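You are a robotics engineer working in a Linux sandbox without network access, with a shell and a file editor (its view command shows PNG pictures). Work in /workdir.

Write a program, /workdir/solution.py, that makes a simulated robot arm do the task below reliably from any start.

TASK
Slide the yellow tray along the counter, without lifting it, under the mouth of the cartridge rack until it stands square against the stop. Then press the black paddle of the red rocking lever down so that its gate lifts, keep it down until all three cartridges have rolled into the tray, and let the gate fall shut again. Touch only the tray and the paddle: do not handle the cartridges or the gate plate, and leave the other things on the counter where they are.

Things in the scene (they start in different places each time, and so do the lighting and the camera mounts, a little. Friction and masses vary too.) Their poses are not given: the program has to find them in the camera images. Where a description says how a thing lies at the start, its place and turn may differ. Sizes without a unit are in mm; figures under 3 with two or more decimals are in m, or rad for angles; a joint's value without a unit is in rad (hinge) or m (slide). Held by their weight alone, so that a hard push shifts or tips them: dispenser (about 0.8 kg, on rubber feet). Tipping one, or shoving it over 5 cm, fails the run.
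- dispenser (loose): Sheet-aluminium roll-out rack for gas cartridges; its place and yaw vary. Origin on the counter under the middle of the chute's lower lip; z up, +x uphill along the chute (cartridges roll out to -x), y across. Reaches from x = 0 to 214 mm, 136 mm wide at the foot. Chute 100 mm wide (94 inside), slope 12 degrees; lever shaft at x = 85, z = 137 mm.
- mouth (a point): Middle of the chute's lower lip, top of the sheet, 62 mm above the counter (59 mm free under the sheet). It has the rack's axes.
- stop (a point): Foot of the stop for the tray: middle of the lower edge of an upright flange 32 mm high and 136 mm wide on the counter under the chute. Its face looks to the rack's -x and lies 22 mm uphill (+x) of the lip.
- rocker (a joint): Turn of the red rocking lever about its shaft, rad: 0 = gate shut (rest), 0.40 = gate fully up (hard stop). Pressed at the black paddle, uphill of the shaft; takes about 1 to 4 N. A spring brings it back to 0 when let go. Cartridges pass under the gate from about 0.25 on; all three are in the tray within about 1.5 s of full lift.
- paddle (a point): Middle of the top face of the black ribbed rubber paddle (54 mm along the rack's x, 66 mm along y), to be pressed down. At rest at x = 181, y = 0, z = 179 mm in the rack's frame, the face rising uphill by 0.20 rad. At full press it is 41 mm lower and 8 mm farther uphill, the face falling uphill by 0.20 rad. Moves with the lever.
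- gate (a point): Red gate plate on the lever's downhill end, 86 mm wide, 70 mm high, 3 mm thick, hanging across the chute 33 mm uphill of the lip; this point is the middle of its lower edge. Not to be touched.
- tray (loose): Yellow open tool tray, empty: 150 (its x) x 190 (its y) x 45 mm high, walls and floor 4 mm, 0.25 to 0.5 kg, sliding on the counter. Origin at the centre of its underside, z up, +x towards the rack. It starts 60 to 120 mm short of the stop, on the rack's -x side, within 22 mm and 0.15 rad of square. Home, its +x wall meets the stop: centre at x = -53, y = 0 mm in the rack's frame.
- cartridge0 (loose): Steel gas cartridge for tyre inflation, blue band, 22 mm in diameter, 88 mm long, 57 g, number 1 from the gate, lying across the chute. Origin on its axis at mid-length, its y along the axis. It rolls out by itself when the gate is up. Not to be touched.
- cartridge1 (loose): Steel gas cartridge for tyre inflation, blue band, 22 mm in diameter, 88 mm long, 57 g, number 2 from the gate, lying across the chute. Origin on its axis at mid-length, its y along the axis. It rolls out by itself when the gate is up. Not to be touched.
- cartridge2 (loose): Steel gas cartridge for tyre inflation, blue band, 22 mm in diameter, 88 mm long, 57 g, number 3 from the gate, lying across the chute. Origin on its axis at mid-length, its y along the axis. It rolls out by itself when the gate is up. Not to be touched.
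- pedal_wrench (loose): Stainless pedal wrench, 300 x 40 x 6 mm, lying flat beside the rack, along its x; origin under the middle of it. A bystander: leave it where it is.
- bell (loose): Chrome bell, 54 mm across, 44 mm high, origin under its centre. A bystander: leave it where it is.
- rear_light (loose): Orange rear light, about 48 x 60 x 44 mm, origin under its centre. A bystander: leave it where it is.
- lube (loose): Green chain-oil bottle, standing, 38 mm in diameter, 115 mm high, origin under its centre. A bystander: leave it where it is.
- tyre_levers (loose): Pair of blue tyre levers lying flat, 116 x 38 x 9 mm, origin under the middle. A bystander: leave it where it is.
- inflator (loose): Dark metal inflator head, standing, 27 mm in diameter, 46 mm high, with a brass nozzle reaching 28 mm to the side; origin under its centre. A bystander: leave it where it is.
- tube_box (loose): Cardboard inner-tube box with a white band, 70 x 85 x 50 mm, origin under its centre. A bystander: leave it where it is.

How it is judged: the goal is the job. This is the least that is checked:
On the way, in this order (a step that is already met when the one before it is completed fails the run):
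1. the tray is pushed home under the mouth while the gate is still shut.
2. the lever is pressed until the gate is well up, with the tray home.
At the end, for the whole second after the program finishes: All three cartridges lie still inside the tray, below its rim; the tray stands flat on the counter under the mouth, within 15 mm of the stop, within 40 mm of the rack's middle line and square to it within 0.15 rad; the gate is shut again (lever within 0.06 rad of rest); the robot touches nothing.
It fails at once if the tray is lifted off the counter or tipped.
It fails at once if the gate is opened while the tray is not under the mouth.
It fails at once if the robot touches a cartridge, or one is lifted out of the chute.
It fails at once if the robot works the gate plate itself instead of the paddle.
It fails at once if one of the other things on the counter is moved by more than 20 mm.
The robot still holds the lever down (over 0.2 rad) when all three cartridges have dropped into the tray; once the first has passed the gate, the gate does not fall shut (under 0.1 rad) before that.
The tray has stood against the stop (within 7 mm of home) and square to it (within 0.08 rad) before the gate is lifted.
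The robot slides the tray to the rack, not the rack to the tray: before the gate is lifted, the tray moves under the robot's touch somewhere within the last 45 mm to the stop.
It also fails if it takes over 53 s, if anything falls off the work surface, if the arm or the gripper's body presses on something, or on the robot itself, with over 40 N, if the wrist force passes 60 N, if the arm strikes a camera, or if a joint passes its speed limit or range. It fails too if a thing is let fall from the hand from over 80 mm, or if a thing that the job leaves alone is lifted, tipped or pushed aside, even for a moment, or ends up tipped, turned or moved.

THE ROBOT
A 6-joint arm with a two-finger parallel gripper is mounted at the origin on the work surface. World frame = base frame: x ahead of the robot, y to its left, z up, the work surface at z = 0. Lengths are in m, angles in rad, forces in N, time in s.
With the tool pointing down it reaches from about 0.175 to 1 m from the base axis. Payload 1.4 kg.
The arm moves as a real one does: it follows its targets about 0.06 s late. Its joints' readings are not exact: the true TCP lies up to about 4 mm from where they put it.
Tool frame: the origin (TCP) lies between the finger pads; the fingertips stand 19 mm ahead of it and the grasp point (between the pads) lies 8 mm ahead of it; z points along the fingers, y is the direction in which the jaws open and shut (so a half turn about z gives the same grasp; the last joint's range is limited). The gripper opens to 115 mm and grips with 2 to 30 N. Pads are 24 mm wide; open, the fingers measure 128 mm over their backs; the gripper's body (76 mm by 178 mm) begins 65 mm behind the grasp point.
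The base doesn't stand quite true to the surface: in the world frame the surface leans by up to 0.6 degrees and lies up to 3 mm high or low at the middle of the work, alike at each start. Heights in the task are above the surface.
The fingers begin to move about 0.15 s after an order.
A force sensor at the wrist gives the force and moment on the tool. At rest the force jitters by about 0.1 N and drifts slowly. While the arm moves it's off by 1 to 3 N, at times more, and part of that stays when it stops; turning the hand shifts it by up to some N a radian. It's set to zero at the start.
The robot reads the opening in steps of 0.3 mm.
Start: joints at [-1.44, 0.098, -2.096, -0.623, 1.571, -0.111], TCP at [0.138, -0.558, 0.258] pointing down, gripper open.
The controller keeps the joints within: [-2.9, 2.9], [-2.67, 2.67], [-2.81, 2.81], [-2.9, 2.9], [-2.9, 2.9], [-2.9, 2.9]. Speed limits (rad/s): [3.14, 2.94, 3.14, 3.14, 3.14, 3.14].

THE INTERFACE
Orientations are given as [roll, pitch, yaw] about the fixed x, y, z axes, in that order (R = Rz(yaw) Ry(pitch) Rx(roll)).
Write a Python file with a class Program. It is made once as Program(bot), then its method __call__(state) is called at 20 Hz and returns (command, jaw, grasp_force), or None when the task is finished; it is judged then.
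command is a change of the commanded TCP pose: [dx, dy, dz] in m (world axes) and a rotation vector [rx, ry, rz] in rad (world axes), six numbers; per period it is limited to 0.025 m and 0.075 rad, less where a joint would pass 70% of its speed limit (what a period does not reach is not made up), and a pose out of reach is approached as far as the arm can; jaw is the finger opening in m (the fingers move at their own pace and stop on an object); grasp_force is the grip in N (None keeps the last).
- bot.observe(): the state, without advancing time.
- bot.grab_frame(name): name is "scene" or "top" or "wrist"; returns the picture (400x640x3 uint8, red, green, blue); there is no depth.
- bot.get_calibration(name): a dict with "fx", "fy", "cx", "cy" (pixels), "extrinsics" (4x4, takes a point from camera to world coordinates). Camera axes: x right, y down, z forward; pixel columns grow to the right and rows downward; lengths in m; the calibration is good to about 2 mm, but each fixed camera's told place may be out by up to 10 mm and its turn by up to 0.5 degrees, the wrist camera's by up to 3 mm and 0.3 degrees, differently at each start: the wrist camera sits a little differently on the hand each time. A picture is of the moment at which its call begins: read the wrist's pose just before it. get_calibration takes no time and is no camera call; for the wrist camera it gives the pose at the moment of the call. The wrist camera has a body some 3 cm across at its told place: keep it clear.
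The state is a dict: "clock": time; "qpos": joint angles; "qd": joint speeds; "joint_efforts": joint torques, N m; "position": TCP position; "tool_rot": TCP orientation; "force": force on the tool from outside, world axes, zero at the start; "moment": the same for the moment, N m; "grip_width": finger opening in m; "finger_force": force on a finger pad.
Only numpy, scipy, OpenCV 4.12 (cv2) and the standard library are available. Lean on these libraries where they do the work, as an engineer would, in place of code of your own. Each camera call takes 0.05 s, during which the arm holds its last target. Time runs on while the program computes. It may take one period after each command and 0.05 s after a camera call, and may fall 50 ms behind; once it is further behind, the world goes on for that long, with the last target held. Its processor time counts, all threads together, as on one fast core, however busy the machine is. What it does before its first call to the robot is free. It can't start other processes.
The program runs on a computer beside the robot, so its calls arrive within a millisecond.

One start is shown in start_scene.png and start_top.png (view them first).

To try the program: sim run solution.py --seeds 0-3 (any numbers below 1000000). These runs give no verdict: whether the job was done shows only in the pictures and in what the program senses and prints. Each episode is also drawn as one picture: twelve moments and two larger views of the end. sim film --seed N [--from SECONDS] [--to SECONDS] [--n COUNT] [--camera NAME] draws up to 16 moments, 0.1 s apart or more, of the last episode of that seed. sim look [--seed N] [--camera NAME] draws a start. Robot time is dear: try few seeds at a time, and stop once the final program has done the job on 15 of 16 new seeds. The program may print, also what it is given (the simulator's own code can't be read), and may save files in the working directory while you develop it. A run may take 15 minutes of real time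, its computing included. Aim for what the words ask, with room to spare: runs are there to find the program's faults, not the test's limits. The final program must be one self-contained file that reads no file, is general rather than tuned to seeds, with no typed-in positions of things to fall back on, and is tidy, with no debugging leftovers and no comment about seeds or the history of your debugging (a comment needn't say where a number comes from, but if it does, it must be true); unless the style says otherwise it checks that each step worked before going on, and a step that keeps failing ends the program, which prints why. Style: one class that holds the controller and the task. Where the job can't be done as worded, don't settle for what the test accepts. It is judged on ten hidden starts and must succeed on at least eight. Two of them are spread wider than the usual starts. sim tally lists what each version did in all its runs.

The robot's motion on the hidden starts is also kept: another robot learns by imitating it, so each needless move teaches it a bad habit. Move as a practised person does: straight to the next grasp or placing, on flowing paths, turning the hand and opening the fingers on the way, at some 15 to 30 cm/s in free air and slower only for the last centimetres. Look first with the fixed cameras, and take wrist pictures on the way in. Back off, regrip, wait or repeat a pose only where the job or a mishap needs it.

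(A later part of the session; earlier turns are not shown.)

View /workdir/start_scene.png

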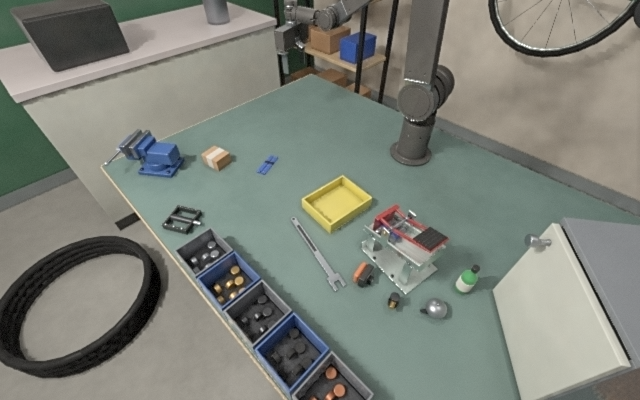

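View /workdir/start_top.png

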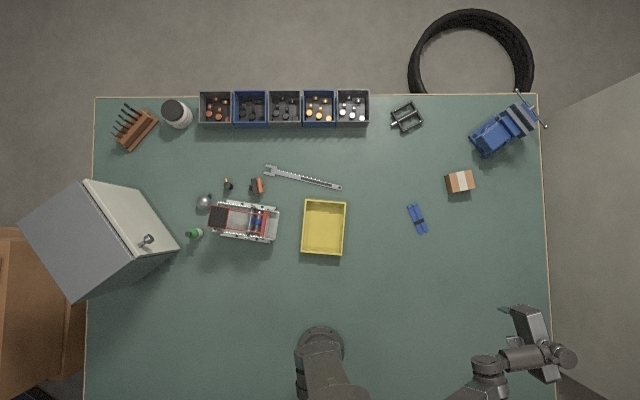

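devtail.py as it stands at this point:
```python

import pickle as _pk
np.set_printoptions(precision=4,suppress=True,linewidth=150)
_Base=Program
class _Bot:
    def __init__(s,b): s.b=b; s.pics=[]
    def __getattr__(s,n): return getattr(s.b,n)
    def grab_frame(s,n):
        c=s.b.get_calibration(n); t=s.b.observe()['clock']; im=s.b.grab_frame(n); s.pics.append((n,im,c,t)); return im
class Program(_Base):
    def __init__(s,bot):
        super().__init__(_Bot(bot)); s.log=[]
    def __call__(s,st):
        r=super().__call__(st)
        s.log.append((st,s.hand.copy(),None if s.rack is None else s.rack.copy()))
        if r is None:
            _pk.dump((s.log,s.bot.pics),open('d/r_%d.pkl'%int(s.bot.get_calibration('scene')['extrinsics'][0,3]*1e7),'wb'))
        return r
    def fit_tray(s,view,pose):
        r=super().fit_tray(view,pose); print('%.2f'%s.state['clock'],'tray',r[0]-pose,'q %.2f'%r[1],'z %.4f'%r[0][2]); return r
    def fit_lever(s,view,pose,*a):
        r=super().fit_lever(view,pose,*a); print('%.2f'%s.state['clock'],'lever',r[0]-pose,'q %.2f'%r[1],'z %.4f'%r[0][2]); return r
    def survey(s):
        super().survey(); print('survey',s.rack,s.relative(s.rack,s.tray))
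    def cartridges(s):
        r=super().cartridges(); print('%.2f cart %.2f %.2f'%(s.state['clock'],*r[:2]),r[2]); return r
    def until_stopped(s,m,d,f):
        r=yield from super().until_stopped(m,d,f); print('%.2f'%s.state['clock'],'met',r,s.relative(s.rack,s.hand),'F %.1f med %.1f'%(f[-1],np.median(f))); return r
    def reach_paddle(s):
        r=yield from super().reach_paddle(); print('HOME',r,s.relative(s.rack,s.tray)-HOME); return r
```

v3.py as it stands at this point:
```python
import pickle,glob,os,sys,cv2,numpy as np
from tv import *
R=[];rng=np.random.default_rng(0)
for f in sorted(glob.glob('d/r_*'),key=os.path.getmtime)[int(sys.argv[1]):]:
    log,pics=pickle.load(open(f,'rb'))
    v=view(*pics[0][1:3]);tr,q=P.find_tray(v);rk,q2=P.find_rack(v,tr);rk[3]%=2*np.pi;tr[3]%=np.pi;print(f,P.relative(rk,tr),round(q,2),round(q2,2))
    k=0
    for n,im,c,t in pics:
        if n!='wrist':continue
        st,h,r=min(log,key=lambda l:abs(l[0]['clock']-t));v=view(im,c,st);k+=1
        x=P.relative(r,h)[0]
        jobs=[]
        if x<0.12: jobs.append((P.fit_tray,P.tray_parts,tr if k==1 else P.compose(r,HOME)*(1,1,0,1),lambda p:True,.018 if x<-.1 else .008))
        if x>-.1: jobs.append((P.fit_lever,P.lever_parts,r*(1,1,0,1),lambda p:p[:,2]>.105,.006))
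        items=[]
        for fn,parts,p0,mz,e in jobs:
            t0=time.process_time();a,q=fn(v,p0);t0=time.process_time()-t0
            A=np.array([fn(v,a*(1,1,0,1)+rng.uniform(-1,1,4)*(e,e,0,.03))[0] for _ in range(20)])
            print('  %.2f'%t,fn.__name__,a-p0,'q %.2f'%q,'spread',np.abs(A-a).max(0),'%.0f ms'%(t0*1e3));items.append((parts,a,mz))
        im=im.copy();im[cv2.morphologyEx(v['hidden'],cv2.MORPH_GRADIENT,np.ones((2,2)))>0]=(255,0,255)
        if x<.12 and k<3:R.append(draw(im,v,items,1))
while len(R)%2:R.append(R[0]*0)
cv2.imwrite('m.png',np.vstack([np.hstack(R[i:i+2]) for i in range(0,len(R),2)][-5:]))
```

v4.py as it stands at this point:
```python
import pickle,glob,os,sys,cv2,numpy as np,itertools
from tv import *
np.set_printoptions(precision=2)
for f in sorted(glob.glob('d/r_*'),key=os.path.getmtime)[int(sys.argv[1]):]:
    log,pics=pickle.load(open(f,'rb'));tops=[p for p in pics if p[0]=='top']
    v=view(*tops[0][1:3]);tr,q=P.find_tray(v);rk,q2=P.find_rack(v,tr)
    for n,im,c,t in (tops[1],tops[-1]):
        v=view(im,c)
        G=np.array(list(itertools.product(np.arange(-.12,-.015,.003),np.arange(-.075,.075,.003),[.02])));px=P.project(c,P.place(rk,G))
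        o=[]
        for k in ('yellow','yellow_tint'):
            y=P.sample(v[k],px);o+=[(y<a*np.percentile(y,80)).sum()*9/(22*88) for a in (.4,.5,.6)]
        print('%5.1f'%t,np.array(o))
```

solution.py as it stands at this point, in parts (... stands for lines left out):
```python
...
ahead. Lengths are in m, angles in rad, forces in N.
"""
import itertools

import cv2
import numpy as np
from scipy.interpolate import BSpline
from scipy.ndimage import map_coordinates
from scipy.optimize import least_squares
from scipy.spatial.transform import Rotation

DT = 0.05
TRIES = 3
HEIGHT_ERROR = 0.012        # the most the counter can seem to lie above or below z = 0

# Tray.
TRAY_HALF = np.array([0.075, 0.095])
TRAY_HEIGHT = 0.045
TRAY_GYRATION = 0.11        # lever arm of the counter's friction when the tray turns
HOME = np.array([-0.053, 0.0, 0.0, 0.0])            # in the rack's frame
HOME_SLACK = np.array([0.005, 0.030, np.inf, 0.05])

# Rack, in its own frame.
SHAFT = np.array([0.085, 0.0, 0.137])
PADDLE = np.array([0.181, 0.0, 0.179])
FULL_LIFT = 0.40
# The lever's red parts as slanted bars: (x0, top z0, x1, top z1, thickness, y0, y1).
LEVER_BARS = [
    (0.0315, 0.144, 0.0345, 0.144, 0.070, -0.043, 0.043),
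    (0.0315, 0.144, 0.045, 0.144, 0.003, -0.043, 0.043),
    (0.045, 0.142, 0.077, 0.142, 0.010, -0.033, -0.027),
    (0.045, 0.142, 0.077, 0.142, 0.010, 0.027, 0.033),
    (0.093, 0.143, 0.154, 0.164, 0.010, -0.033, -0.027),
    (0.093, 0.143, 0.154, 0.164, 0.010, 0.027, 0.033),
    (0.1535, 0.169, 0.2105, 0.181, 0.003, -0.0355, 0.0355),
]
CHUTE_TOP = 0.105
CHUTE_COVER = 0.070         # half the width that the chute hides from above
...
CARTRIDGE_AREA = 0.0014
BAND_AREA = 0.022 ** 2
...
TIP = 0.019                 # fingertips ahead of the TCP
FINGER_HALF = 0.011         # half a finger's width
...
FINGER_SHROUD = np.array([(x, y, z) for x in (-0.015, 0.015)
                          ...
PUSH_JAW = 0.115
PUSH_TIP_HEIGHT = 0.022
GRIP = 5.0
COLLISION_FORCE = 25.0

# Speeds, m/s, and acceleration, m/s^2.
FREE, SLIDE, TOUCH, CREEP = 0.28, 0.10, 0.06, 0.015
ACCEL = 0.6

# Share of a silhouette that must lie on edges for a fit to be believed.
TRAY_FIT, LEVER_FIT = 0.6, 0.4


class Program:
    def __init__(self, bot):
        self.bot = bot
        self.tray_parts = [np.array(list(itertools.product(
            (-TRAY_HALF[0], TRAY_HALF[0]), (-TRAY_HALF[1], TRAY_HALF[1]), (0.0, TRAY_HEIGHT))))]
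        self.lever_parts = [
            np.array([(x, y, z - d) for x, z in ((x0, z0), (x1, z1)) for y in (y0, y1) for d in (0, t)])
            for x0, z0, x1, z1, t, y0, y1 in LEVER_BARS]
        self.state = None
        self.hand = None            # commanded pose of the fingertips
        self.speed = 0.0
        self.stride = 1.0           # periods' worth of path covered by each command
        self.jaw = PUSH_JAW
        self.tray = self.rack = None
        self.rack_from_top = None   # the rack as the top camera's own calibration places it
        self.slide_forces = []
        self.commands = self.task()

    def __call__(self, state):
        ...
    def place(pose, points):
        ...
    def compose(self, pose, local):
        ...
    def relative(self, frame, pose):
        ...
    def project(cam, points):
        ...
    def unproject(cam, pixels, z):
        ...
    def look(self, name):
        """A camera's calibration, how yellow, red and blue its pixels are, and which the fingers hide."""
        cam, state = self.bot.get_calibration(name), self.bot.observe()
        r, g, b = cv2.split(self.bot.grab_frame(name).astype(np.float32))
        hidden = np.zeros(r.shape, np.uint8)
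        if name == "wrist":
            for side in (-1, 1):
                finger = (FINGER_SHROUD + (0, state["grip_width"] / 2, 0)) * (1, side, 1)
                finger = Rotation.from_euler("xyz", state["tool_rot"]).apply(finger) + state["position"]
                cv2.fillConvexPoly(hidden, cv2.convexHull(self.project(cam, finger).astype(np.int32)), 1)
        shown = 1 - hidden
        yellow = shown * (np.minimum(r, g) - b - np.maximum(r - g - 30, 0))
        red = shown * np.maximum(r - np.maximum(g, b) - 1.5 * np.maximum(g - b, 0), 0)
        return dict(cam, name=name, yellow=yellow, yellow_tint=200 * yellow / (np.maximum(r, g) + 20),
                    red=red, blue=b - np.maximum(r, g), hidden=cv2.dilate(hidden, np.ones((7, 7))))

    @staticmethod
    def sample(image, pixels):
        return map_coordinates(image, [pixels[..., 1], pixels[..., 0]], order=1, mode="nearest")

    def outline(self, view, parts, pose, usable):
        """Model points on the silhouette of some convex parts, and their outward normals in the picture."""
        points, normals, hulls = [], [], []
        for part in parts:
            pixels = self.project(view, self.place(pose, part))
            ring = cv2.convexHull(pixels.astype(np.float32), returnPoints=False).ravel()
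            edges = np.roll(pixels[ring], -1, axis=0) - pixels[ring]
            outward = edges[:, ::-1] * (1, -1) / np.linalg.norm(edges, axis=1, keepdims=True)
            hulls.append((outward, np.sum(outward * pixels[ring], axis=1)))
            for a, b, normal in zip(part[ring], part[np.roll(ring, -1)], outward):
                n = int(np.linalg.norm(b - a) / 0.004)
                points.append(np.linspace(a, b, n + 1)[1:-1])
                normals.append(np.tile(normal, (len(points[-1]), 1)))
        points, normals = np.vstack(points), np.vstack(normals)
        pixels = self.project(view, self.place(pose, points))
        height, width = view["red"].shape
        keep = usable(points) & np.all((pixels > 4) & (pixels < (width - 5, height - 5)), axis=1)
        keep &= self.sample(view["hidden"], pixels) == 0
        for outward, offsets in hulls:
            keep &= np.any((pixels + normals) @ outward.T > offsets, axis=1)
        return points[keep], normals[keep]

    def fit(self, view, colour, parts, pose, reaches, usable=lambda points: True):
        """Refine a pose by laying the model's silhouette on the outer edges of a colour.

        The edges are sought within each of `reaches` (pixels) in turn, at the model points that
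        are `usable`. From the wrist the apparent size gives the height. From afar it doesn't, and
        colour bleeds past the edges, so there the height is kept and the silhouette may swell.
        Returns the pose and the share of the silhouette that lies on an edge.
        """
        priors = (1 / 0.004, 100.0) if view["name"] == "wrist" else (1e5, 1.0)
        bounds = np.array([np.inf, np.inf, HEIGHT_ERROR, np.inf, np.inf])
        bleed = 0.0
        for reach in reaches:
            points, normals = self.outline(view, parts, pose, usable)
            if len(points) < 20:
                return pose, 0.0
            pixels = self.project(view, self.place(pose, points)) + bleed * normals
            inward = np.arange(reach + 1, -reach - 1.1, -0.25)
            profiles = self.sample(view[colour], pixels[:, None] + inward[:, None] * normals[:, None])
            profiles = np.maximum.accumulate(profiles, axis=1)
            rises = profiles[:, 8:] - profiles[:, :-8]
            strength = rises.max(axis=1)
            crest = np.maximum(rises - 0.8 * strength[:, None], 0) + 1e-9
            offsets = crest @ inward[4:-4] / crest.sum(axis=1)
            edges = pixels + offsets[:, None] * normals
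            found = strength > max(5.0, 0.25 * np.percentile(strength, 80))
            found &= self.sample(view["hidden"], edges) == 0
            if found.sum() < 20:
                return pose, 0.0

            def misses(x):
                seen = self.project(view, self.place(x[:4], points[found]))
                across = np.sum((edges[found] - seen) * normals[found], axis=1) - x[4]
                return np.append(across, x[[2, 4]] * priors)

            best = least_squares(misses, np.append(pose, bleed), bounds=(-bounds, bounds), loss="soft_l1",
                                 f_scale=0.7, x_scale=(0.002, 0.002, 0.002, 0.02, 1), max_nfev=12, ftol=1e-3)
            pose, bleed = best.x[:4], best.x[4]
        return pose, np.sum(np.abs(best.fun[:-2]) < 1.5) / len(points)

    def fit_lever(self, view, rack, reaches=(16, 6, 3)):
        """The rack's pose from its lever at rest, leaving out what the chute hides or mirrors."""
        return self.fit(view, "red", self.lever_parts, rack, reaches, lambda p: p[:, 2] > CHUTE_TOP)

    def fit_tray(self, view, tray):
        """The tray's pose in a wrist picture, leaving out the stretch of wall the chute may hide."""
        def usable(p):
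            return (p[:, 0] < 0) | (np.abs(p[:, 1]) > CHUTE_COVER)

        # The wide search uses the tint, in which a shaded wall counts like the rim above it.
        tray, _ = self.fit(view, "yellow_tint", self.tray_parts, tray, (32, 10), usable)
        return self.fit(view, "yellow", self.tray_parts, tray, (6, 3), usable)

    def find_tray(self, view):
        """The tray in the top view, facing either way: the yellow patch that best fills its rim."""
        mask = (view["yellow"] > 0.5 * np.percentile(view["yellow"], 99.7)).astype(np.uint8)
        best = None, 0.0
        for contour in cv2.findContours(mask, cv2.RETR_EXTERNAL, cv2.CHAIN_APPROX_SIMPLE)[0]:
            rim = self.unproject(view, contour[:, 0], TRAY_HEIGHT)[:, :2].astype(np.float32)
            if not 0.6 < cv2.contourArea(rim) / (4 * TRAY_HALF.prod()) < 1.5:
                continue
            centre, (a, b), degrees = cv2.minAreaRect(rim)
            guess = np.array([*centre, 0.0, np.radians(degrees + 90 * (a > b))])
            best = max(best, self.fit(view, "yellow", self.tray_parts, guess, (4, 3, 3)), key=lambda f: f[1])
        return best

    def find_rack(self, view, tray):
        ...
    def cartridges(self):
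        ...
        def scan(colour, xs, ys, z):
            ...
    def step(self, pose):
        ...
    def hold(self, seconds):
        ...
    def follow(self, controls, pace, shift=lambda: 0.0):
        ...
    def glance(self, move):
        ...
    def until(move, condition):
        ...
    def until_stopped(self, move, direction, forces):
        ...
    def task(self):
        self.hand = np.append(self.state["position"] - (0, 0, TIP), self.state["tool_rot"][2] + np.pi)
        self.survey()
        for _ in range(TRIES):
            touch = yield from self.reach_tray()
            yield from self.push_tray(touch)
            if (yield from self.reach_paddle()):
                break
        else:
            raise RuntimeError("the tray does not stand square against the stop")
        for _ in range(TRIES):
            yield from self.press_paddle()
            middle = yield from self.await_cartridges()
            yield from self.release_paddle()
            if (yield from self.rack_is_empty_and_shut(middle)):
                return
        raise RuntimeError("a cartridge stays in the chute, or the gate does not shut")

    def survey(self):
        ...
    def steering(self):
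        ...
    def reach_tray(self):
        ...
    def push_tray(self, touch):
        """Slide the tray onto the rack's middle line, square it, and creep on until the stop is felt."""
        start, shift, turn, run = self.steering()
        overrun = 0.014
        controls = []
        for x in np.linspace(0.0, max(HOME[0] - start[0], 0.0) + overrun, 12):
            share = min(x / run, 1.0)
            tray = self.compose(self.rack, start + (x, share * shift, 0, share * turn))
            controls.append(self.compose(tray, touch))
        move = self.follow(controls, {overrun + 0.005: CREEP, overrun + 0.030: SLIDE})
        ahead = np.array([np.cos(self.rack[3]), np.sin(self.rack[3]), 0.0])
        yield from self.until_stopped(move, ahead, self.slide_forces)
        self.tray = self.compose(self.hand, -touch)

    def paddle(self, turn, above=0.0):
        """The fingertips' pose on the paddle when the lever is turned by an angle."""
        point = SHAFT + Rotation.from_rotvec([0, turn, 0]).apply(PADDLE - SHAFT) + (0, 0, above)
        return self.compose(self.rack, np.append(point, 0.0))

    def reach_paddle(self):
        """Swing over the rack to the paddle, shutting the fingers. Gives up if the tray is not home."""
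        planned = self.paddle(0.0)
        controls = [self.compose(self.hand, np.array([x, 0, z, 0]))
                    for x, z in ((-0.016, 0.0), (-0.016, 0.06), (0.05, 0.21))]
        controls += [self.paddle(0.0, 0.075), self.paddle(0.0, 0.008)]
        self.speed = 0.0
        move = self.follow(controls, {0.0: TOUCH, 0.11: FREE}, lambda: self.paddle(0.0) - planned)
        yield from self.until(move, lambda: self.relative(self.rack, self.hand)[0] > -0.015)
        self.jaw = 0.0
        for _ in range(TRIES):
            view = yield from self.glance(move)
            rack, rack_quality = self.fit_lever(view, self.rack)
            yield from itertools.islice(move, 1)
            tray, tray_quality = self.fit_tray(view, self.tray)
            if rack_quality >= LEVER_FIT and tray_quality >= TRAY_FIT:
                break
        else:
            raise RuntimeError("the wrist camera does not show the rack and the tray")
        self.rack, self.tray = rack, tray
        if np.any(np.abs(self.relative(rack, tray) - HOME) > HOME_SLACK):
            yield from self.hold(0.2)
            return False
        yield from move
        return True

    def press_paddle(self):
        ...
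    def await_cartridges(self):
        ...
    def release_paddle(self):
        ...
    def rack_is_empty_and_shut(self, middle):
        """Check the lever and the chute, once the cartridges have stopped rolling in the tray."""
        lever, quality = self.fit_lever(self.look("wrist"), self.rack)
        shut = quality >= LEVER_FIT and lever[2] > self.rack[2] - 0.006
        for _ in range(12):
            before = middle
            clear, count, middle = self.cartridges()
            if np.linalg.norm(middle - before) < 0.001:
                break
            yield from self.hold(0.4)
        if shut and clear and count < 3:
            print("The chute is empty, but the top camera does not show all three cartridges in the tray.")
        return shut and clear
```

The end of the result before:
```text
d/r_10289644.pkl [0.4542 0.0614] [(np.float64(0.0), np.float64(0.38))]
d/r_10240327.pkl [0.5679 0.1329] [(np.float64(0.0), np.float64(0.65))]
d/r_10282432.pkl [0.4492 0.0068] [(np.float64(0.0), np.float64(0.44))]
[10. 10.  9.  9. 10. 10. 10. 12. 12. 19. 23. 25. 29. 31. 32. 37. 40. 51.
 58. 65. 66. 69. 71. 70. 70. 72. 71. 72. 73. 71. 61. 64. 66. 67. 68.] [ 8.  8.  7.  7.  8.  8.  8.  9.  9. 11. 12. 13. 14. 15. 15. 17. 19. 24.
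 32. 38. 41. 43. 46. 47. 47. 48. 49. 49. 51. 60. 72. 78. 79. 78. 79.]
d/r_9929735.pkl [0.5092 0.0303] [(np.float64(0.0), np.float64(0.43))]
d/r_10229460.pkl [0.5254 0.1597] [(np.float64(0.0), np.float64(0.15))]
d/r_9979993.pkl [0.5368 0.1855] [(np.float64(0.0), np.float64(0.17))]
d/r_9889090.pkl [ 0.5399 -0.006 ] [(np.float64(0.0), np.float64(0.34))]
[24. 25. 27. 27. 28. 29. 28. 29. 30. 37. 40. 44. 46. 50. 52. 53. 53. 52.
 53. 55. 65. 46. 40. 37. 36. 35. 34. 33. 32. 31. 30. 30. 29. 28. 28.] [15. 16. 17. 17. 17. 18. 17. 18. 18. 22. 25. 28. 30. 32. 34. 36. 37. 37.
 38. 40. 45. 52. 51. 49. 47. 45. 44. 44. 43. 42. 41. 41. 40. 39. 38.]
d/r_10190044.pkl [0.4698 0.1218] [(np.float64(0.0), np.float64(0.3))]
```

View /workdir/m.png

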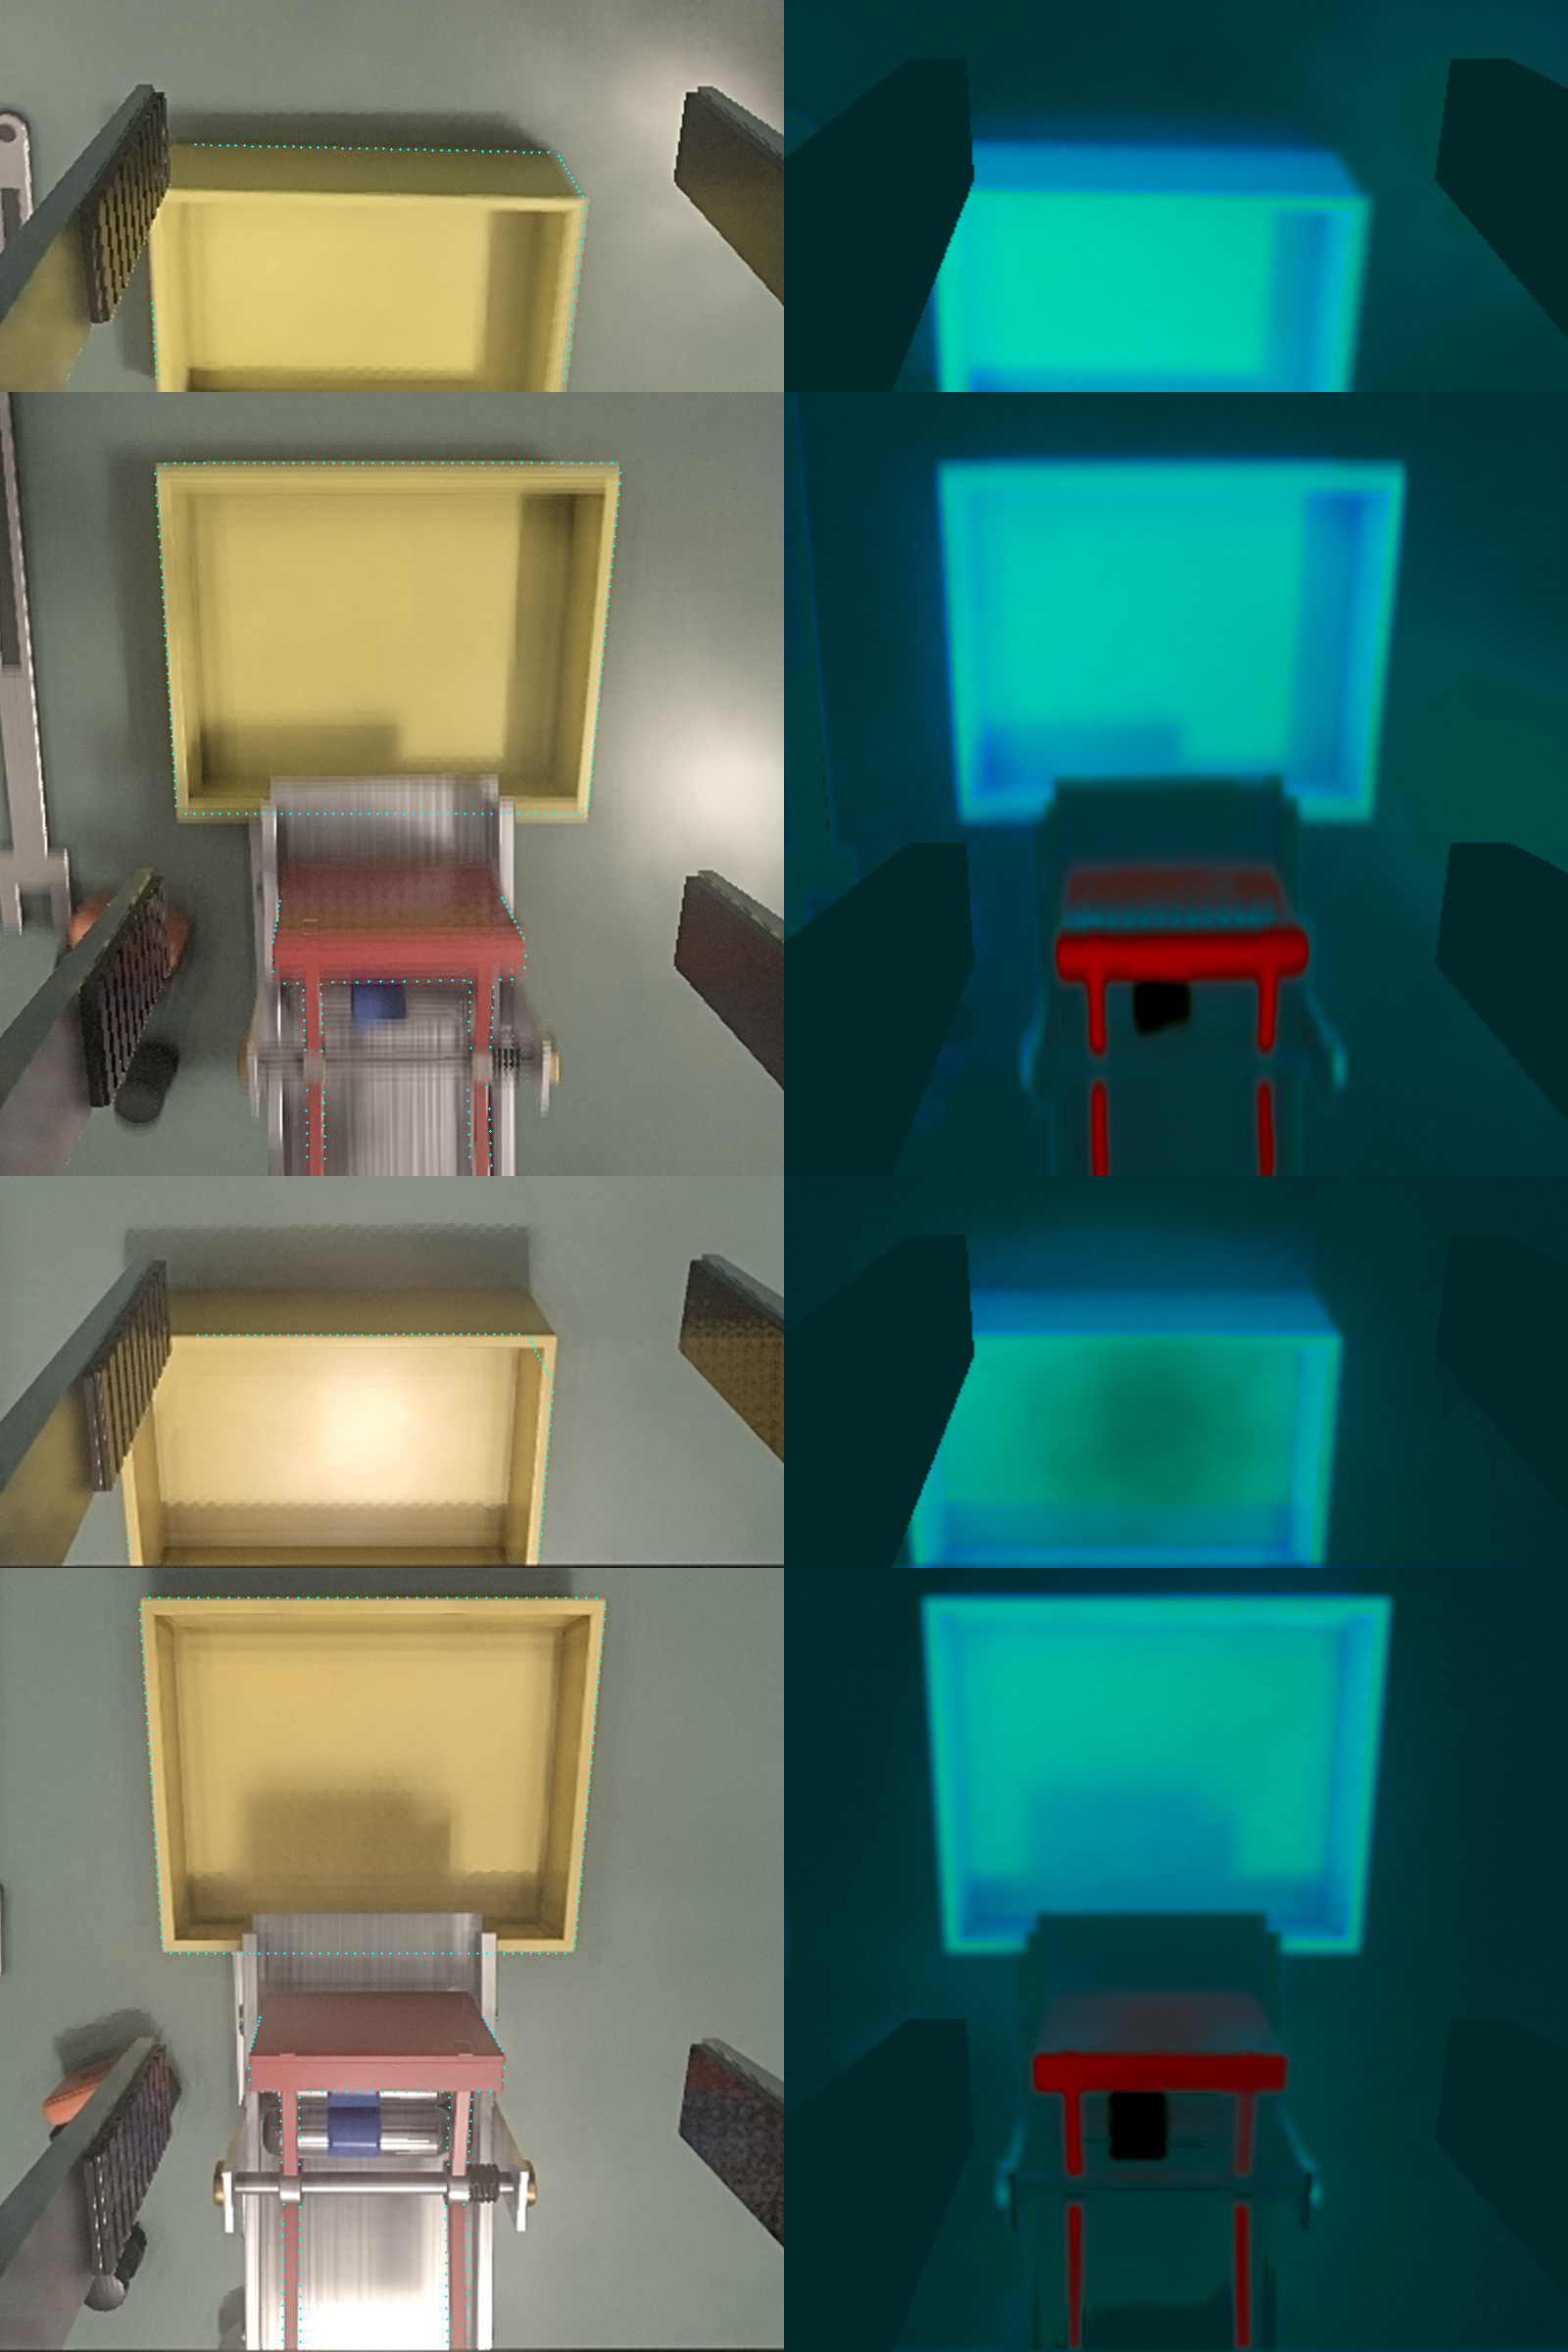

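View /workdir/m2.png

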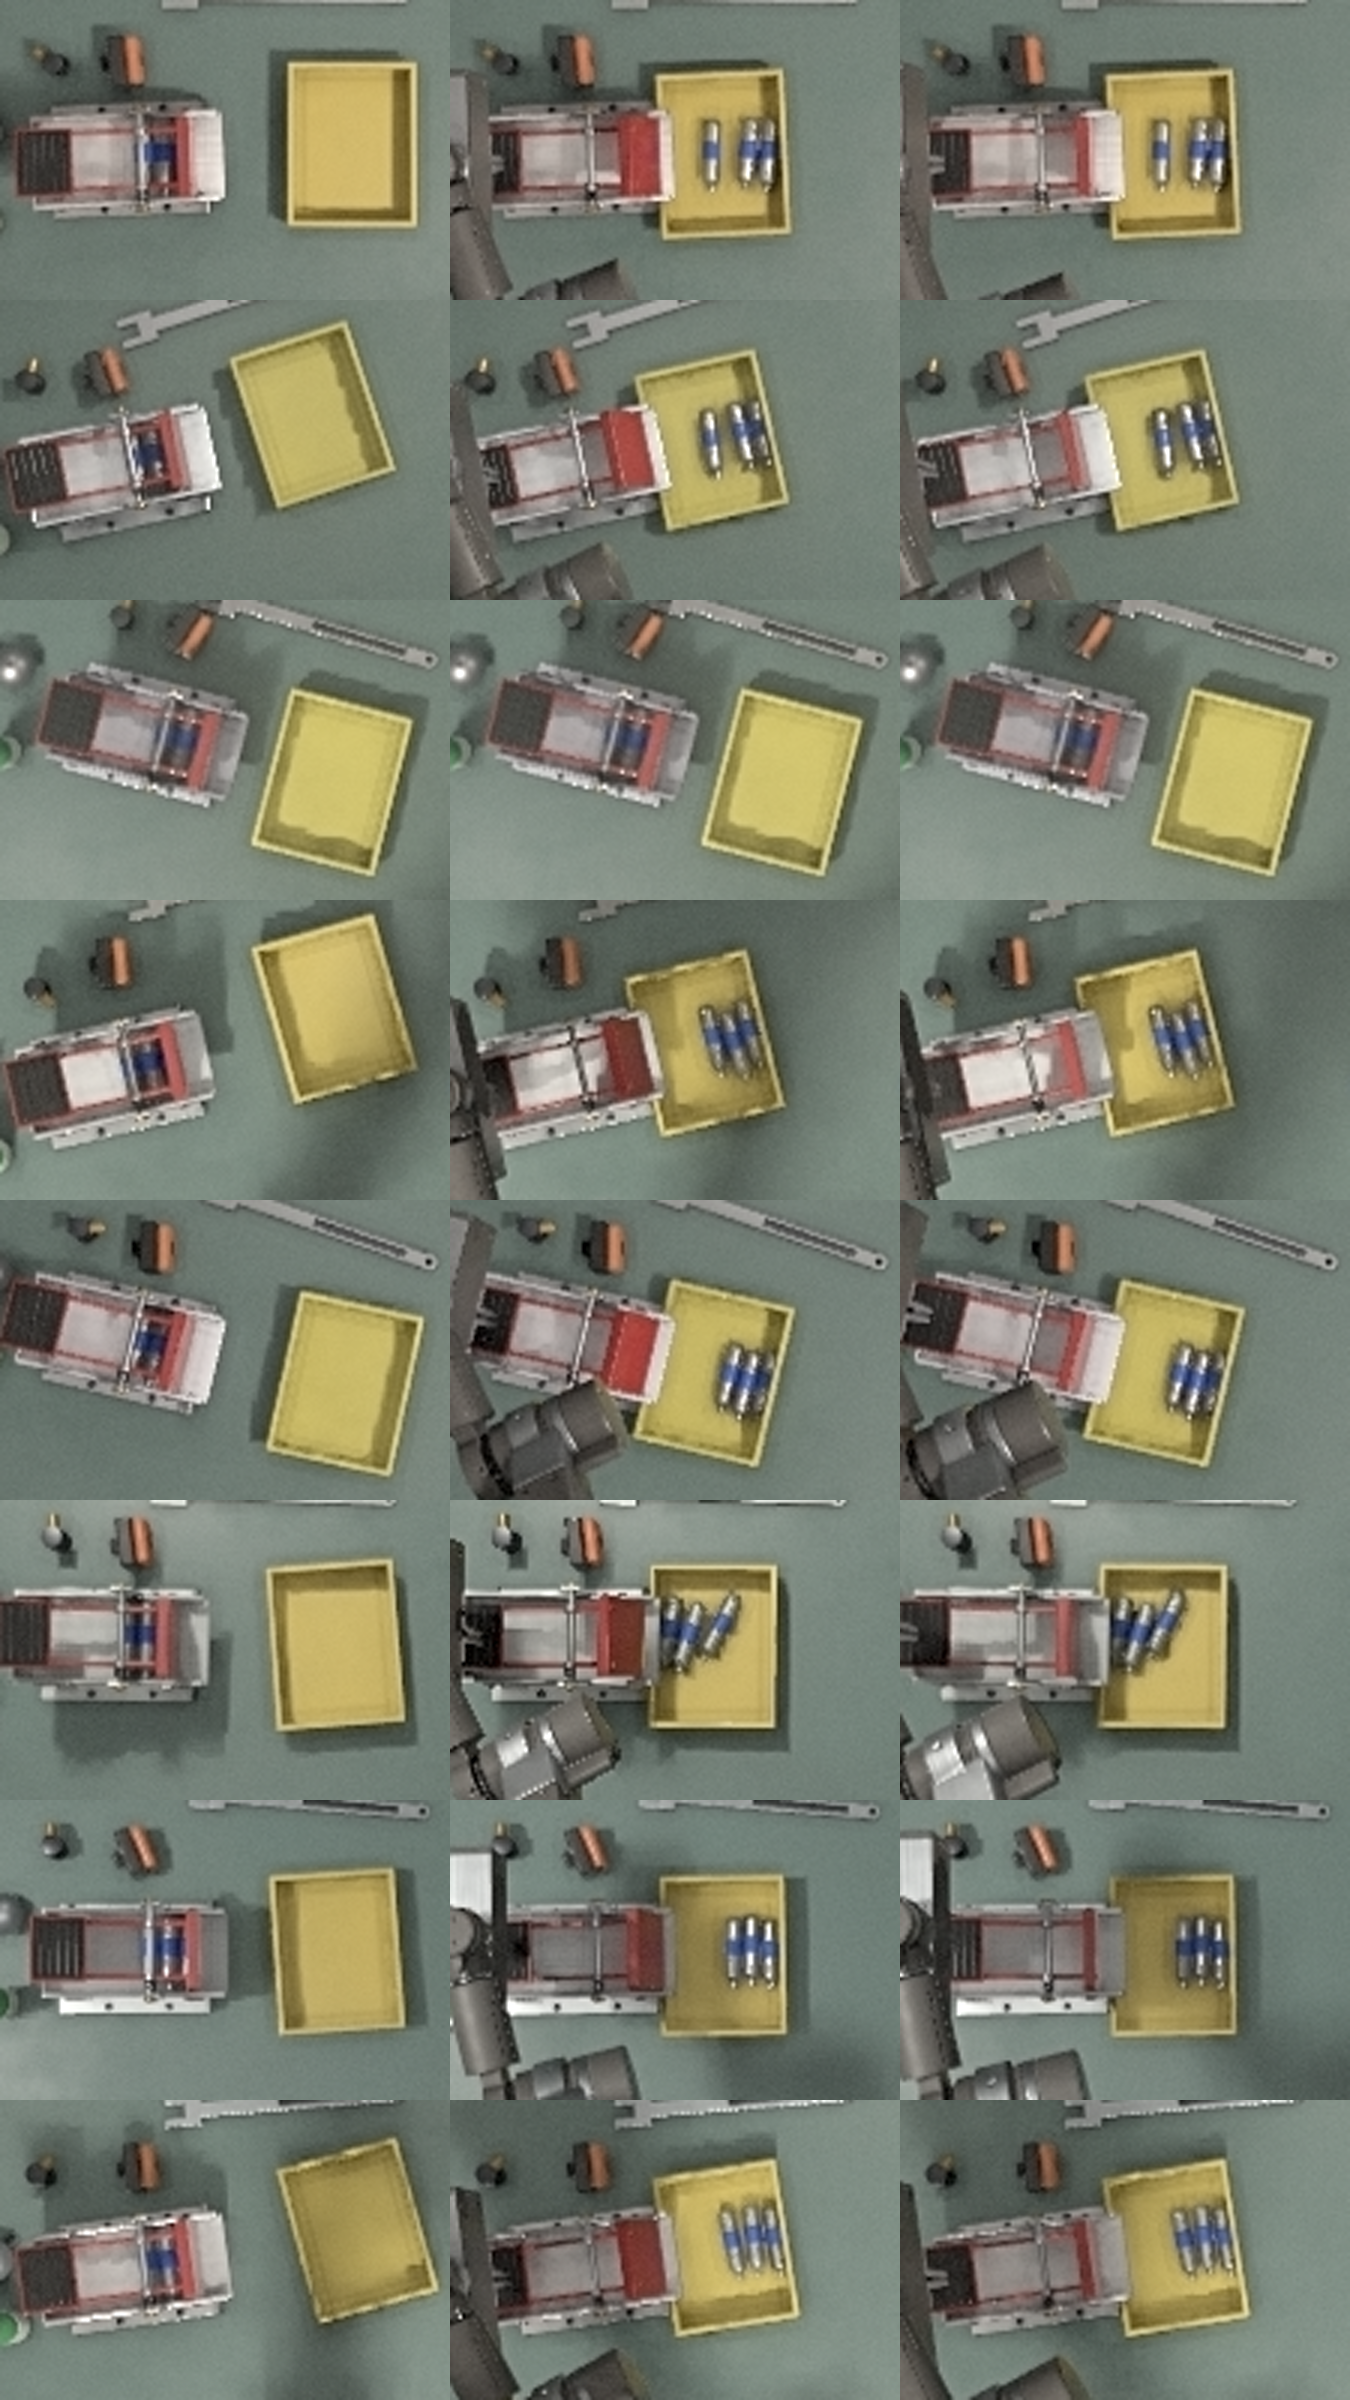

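```bash
cd /workdir; export OMP_NUM_THREADS=1; python3 - <<'E'
s=open('solution.py').read()
def rep(a,b):
    global s
    assert s.count(a)==1,a
    s=s.replace(a,b)
rep('''        self.tray_parts = [np.array(list(itertools.product(
            (-TRAY_HALF[0], TRAY_HALF[0]), (-TRAY_HALF[1], TRAY_HALF[1]), (0.0, TRAY_HEIGHT))))]
        self.lever_parts = [''','''        # A shape is a list of convex parts, each given by its corners.
        self.tray_box = [np.array(list(itertools.product(*zip(-TRAY_HALF, TRAY_HALF), (0.0, TRAY_HEIGHT))))]
        self.tray_rim = [np.array(list(itertools.product(*zip(-TRAY_HALF, TRAY_HALF), [TRAY_HEIGHT])))]
        self.lever = [''')
rep("from scipy.ndimage import map_coordinates\n","")
rep('''        return map_coordinates(image, [pixels[..., 1], pixels[..., 0]], order=1, mode="nearest")
''','''        grid = pixels.reshape(len(pixels), -1, 2).astype(np.float32)
        values = cv2.remap(image, grid, None, cv2.INTER_LINEAR, borderMode=cv2.BORDER_REPLICATE)
        return values.reshape(pixels.shape[:-1])
''')
rep('''        return dict(cam, name=name, yellow=yellow, yellow_tint=200 * yellow / (np.maximum(r, g) + 20),
                    red=red, blue=b - np.maximum(r, g), hidden=cv2.dilate(hidden, np.ones((7, 7))))
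''','''        brightness = cv2.GaussianBlur(np.maximum(r, g), (0, 0), 1.5)
        return dict(cam, name=name, yellow=yellow, yellow_tint=200 * yellow / (brightness + 20), red=red,
                    blue=b - np.maximum(r, g), hidden=cv2.dilate(hidden, np.ones((7, 7))))
''')
rep('''    def outline(self, view, parts, pose, usable):
        """Model points on the silhouette of some convex parts, and their outward normals in the picture."""''','''    def outline(self, view, shape, pose, usable):
        """Visible points on a shape's silhouette, and their outward normals in the picture."""''')
rep("for part in parts:","for part in shape:")
rep("def fit(self, view, colour, parts, pose,","def fit(self, view, colour, shapes, pose,")
rep("laying the model's silhouette on","laying the silhouettes of some shapes on")
rep("            points, normals = self.outline(view, parts, pose, usable)\n","            points, normals = map(np.vstack, zip(*(self.outline(view, shape, pose, usable) for shape in shapes)))\n")
rep('''            inward = np.arange(reach + 1, -reach - 1.1, -0.25)
''','''            spacing = max(0.25, reach / 30)
            inward = np.arange(reach + 4 * spacing, -reach - 4.5 * spacing, -spacing)
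''')
rep('"red", self.lever_parts, rack','"red", [self.lever], rack')
rep('''self.tray_parts, tray, (32, 10), usable)
        return self.fit(view, "yellow", self.tray_parts, tray, (6, 3), usable)''','''[self.tray_box], tray, (36, 24), usable)
        return self.fit(view, "yellow", [self.tray_box, self.tray_rim], tray, (8, 4), usable)''')
rep("self.tray_parts, guess","[self.tray_box], guess")
rep("TRAY_FIT, LEVER_FIT = 0.6, 0.4","TRAY_FIT, LEVER_FIT = 0.45, 0.4")
rep('''HOME_SLACK = np.array([0.005, 0.030, np.inf, 0.05])
''','''''')
rep('''            yield from self.push_tray(touch)
            if (yield from self.reach_paddle()):''','''            stop_felt = yield from self.push_tray(touch)
            if (yield from self.reach_paddle(stop_felt)):''')
rep('''        yield from self.until_stopped(move, ahead, self.slide_forces)
        self.tray = self.compose(self.hand, -touch)
''','''        stop_felt = yield from self.until_stopped(move, ahead, self.slide_forces)
        self.tray = self.compose(self.hand, -touch)
        return stop_felt
''')
rep("def reach_paddle(self):","def reach_paddle(self, stop_felt):")
rep('''        if np.any(np.abs(self.relative(rack, tray) - HOME) > HOME_SLACK):
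''','''        # Motion blur can feign a gap of some millimetres, so a felt stop counts for more than the picture.
        gap, offset, _, skew = HOME - self.relative(rack, tray)
        if gap > (0.010 if stop_felt else 0.004) or abs(offset) > 0.030 or abs(skew) > 0.05:
''')
rep('print("The chute is empty, but the top camera does not show all three cartridges in the tray.")','print(f"The chute is empty; {count} cartridges show in the tray, whose end the chute hides.")')
open('solution.py','w').write(s)
s=open('devtail.py').read()
s=s.replace("def reach_paddle(s)","def reach_paddle(s,f)").replace("super().reach_paddle()","super().reach_paddle(f)")
open('devtail.py','w').write(s)
s=open('v3.py').read()
s=s.replace("P.tray_parts","P.tray_box").replace("P.lever_parts","P.lever").replace("if x>-.1:","if -.1<x<.12:").replace("range(20)","range(12)").replace(".018 if",".022 if").replace("if x<.12 and k<3","if k==1").replace("R.append(draw(im,v,items,1))","R.append(draw(im,v,items+[(P.tray_rim,)+items[0][1:]],1)[200:,100:560])")
s=s[:s.index("while len(R)")]+"while len(R)%3:R.append(R[0]*0)\ncv2.imwrite('m.png',np.vstack([np.hstack(R[i:i+3]) for i in range(0,len(R),3)]))\n"
open('v3.py','w').write(s)
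E
python3 v3.py 0;sed -i "s/for k in ('yellow','yellow_tint')/for k in ('yellow_tint',)/; s/(22\*88)/1400/; s/tops\[1\],tops\[-1\]/tops[-1],/" v4.py; python3 v4.py 0
```

View /workdir/m.png

```text
d/r_9953699.pkl [-0.1222  0.0021  0.     -0.0241] 1.0 0.9
  1.81 fit_tray [-0.0037 -0.0015  0.0065  0.0166] q 1.00 spread [0.     0.     0.     0.0001] 26 ms
  5.41 fit_tray [-0.0002 -0.0013  0.0085  0.0027] q 1.00 spread [0.     0.     0.     0.0001] 30 ms
  5.41 fit_lever [ 0.0012  0.0017 -0.0021  0.0028] q 0.74 spread [0.0014 0.0019 0.0062 0.0047] 19 ms
d/r_9979255.pkl [-0.1739 -0.0156  0.     -0.0072] 1.0 0.76
  1.85 fit_tray [0.0036 0.0048 0.0079 0.0007] q 1.00 spread [0.     0.     0.     0.0001] 23 ms
  5.65 fit_tray [ 0.0017 -0.0024  0.0085  0.0028] q 1.00 spread [0. 0. 0. 0.] 19 ms
  5.65 fit_lever [ 0.0019 -0.0014  0.0061  0.0147] q 0.76 spread [0.     0.     0.     0.0001] 17 ms
d/r_9882980.pkl [-0.1108  0.0163  0.      0.1312] 1.0 0.9
  1.95 fit_tray [-0.0001  0.003   0.004   0.0045] q 1.00 spread [0.     0.     0.     0.0001] 21 ms
  5.45 fit_tray [0.0024 0.0026 0.0078 0.0022] q 1.00 spread [0. 0. 0. 0.] 24 ms
  5.45 fit_lever [ 0.0022  0.0036  0.0055 -0.0144] q 0.67 spread [0.     0.     0.     0.0001] 17 ms
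d/r_10109838.pkl [-0.1113  0.0194  0.      0.0381] 1.0 0.9
  2.38 fit_tray [ 0.0052 -0.0006 -0.0011  0.0163] q 0.83 spread [0.     0.     0.     0.0001] 25 ms
  6.08 fit_tray [0.0011 0.0055 0.0048 0.0027] q 1.00 spread [0. 0. 0. 0.] 29 ms
  6.08 fit_lever [0.0029 0.0048 0.003  0.0025] q 0.68 spread [0.     0.     0.     0.0003] 21 ms
d/r_10035150.pkl [-0.1476  0.0019  0.     -0.136 ] 1.0 0.94
  2.55 fit_tray [ 0.0009 -0.0047  0.0051  0.0093] q 0.87 spread [0.     0.     0.     0.0001] 24 ms
  6.70 fit_tray [ 0.0007  0.0045  0.0061 -0.0018] q 1.00 spread [0. 0. 0. 0.] 18 ms
  6.70 fit_lever [-0.0005  0.0053  0.0036  0.0006] q 0.67 spread [0.0001 0.0002 0.0003 0.0012] 17 ms
d/r_10289644.pkl [-0.1486 -0.0073  0.     -0.0401] 1.0 0.9
  2.27 fit_tray [0.0012 0.0019 0.0077 0.0093] q 0.77 spread [0.     0.     0.     0.0002] 15 ms
  6.22 fit_tray [0.0014 0.0042 0.0081 0.0046] q 1.00 spread [0.     0.     0.     0.0001] 27 ms
  6.22 fit_lever [0.0019 0.0042 0.0058 0.008 ] q 0.85 spread [0.     0.     0.     0.0001] 16 ms
d/r_10240327.pkl [-0.124  -0.0167  0.      0.092 ] 1.0 0.84
  3.25 fit_tray [-0.0084 -0.009   0.004   0.0045] q 0.68 spread [0.     0.     0.     0.0001] 20 ms
  6.95 fit_tray [0.0014 0.0026 0.0049 0.0004] q 1.00 spread [0. 0. 0. 0.] 20 ms
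  6.95 fit_lever [ 0.0015  0.0032  0.0021 -0.0042] q 0.75 spread [0.     0.     0.     0.0001] 11 ms
d/r_10282432.pkl [-0.1129 -0.0023  0.      0.0115] 1.0 0.83
  2.09 fit_tray [0.0077 0.0148 0.0062 0.0037] q 0.93 spread [0.     0.     0.     0.0001] 17 ms
  5.34 fit_tray [-0.0008  0.0019  0.0088 -0.0015] q 0.91 spread [0.     0.     0.     0.0001] 22 ms
  5.34 fit_lever [0.0013 0.0072 0.0075 0.0154] q 0.80 spread [0.     0.     0.0001 0.0002] 28 ms
  6.89 fit_tray [-0.0039 -0.0086  0.0039 -0.0163] q 0.97 spread [0.     0.     0.     0.0002] 23 ms
  9.19 fit_tray [-0.002  -0.0011  0.0089 -0.0093] q 0.91 spread [0.     0.     0.     0.0001] 30 ms
  9.19 fit_lever [0.0006 0.0034 0.0077 0.0061] q 0.79 spread [0.0001 0.0001 0.0001 0.0021] 20 ms
  10.74 fit_tray [-0.0037 -0.0083  0.0039 -0.0153] q 0.91 spread [0.     0.     0.     0.0001] 21 ms
  13.04 fit_tray [-0.0019 -0.0011  0.0089 -0.0103] q 0.91 spread [0. 0. 0. 0.] 35 ms
  13.04 fit_lever [ 0.0002  0.0038  0.0075 -0.0047] q 0.75 spread [0.     0.     0.0001 0.0003] 24 ms
d/r_9929735.pkl [-0.1551 -0.0171  0.      0.033 ] 1.0 0.91
  2.63 fit_tray [-0.0002 -0.0167  0.0054  0.0048] q 1.00 spread [0.     0.     0.     0.0001] 21 ms
  6.58 fit_tray [ 0.0003  0.0041  0.0062 -0.0027] q 1.00 spread [0.     0.     0.     0.0001] 22 ms
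  6.58 fit_lever [-0.0008  0.0051  0.0033 -0.0072] q 0.77 spread [0.0001 0.     0.0001 0.0005] 17 ms
d/r_10229460.pkl [-0.1486 -0.0097  0.      0.0186] 1.0 0.91
  2.30 fit_tray [ 0.0108 -0.0033  0.007   0.004 ] q 0.75 spread [0.     0.     0.     0.0003] 17 ms
  6.25 fit_tray [0.0023 0.0045 0.0077 0.0012] q 1.00 spread [0. 0. 0. 0.] 20 ms
  6.25 fit_lever [0.0017 0.0047 0.0059 0.0021] q 0.84 spread [0. 0. 0. 0.] 15 ms
d/r_9979993.pkl [-0.1442 -0.0006  0.      0.0865] 1.0 0.88
  2.52 fit_tray [-0.0128 -0.0165  0.0076  0.0179] q 1.00 spread [0.     0.     0.     0.0001] 33 ms
  6.47 fit_tray [-0.0003  0.005   0.0085  0.0045] q 1.00 spread [0. 0. 0. 0.] 33 ms
  6.47 fit_lever [0.0017 0.0067 0.0055 0.004 ] q 0.60 spread [0.     0.     0.     0.0001] 27 ms
d/r_9889090.pkl [-0.1274 -0.0029  0.      0.048 ] 1.0 0.93
  2.29 fit_tray [0.0019 0.0031 0.0066 0.0133] q 0.77 spread [0.     0.     0.     0.0001] 39 ms
  5.19 fit_tray [ 0.0019 -0.0146  0.0076 -0.0001] q 1.00 spread [0. 0. 0. 0.] 36 ms
  5.19 fit_lever [ 0.003  -0.015   0.0057  0.002 ] q 0.72 spread [0.     0.     0.     0.0001] 36 ms
d/r_10190044.pkl [-0.1536 -0.0038  0.      0.1111] 1.0 0.9
  2.45 fit_tray [-0.0012  0.01    0.0002  0.0121] q 0.97 spread [0.     0.0001 0.0001 0.0001] 35 ms
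  6.55 fit_tray [0.001  0.0051 0.0062 0.0011] q 1.00 spread [0. 0. 0. 0.] 44 ms
  6.55 fit_lever [-0.0004  0.0063  0.0037 -0.0091] q 0.78 spread [0.     0.     0.     0.0001] 24 ms
 11.5 [2.75 3.11 3.43]
 10.0 [2.83 3.1  3.37]
  9.8 [2.83 3.11 3.41]
 11.4 [2.56 3.15 3.75]
 12.0 [2.91 3.19 3.46]
 10.5 [2.53 2.98 3.41]
 11.0 [2.81 3.25 3.65]
  0.0 [1.65 1.86 2.02]
 10.7 [2.49 2.85 3.23]
 10.6 [2.76 3.13 3.47]
 12.0 [2.   2.22 2.49]
  9.5 [2.83 3.19 3.53]
 10.7 [2.79 3.19 3.55]
```

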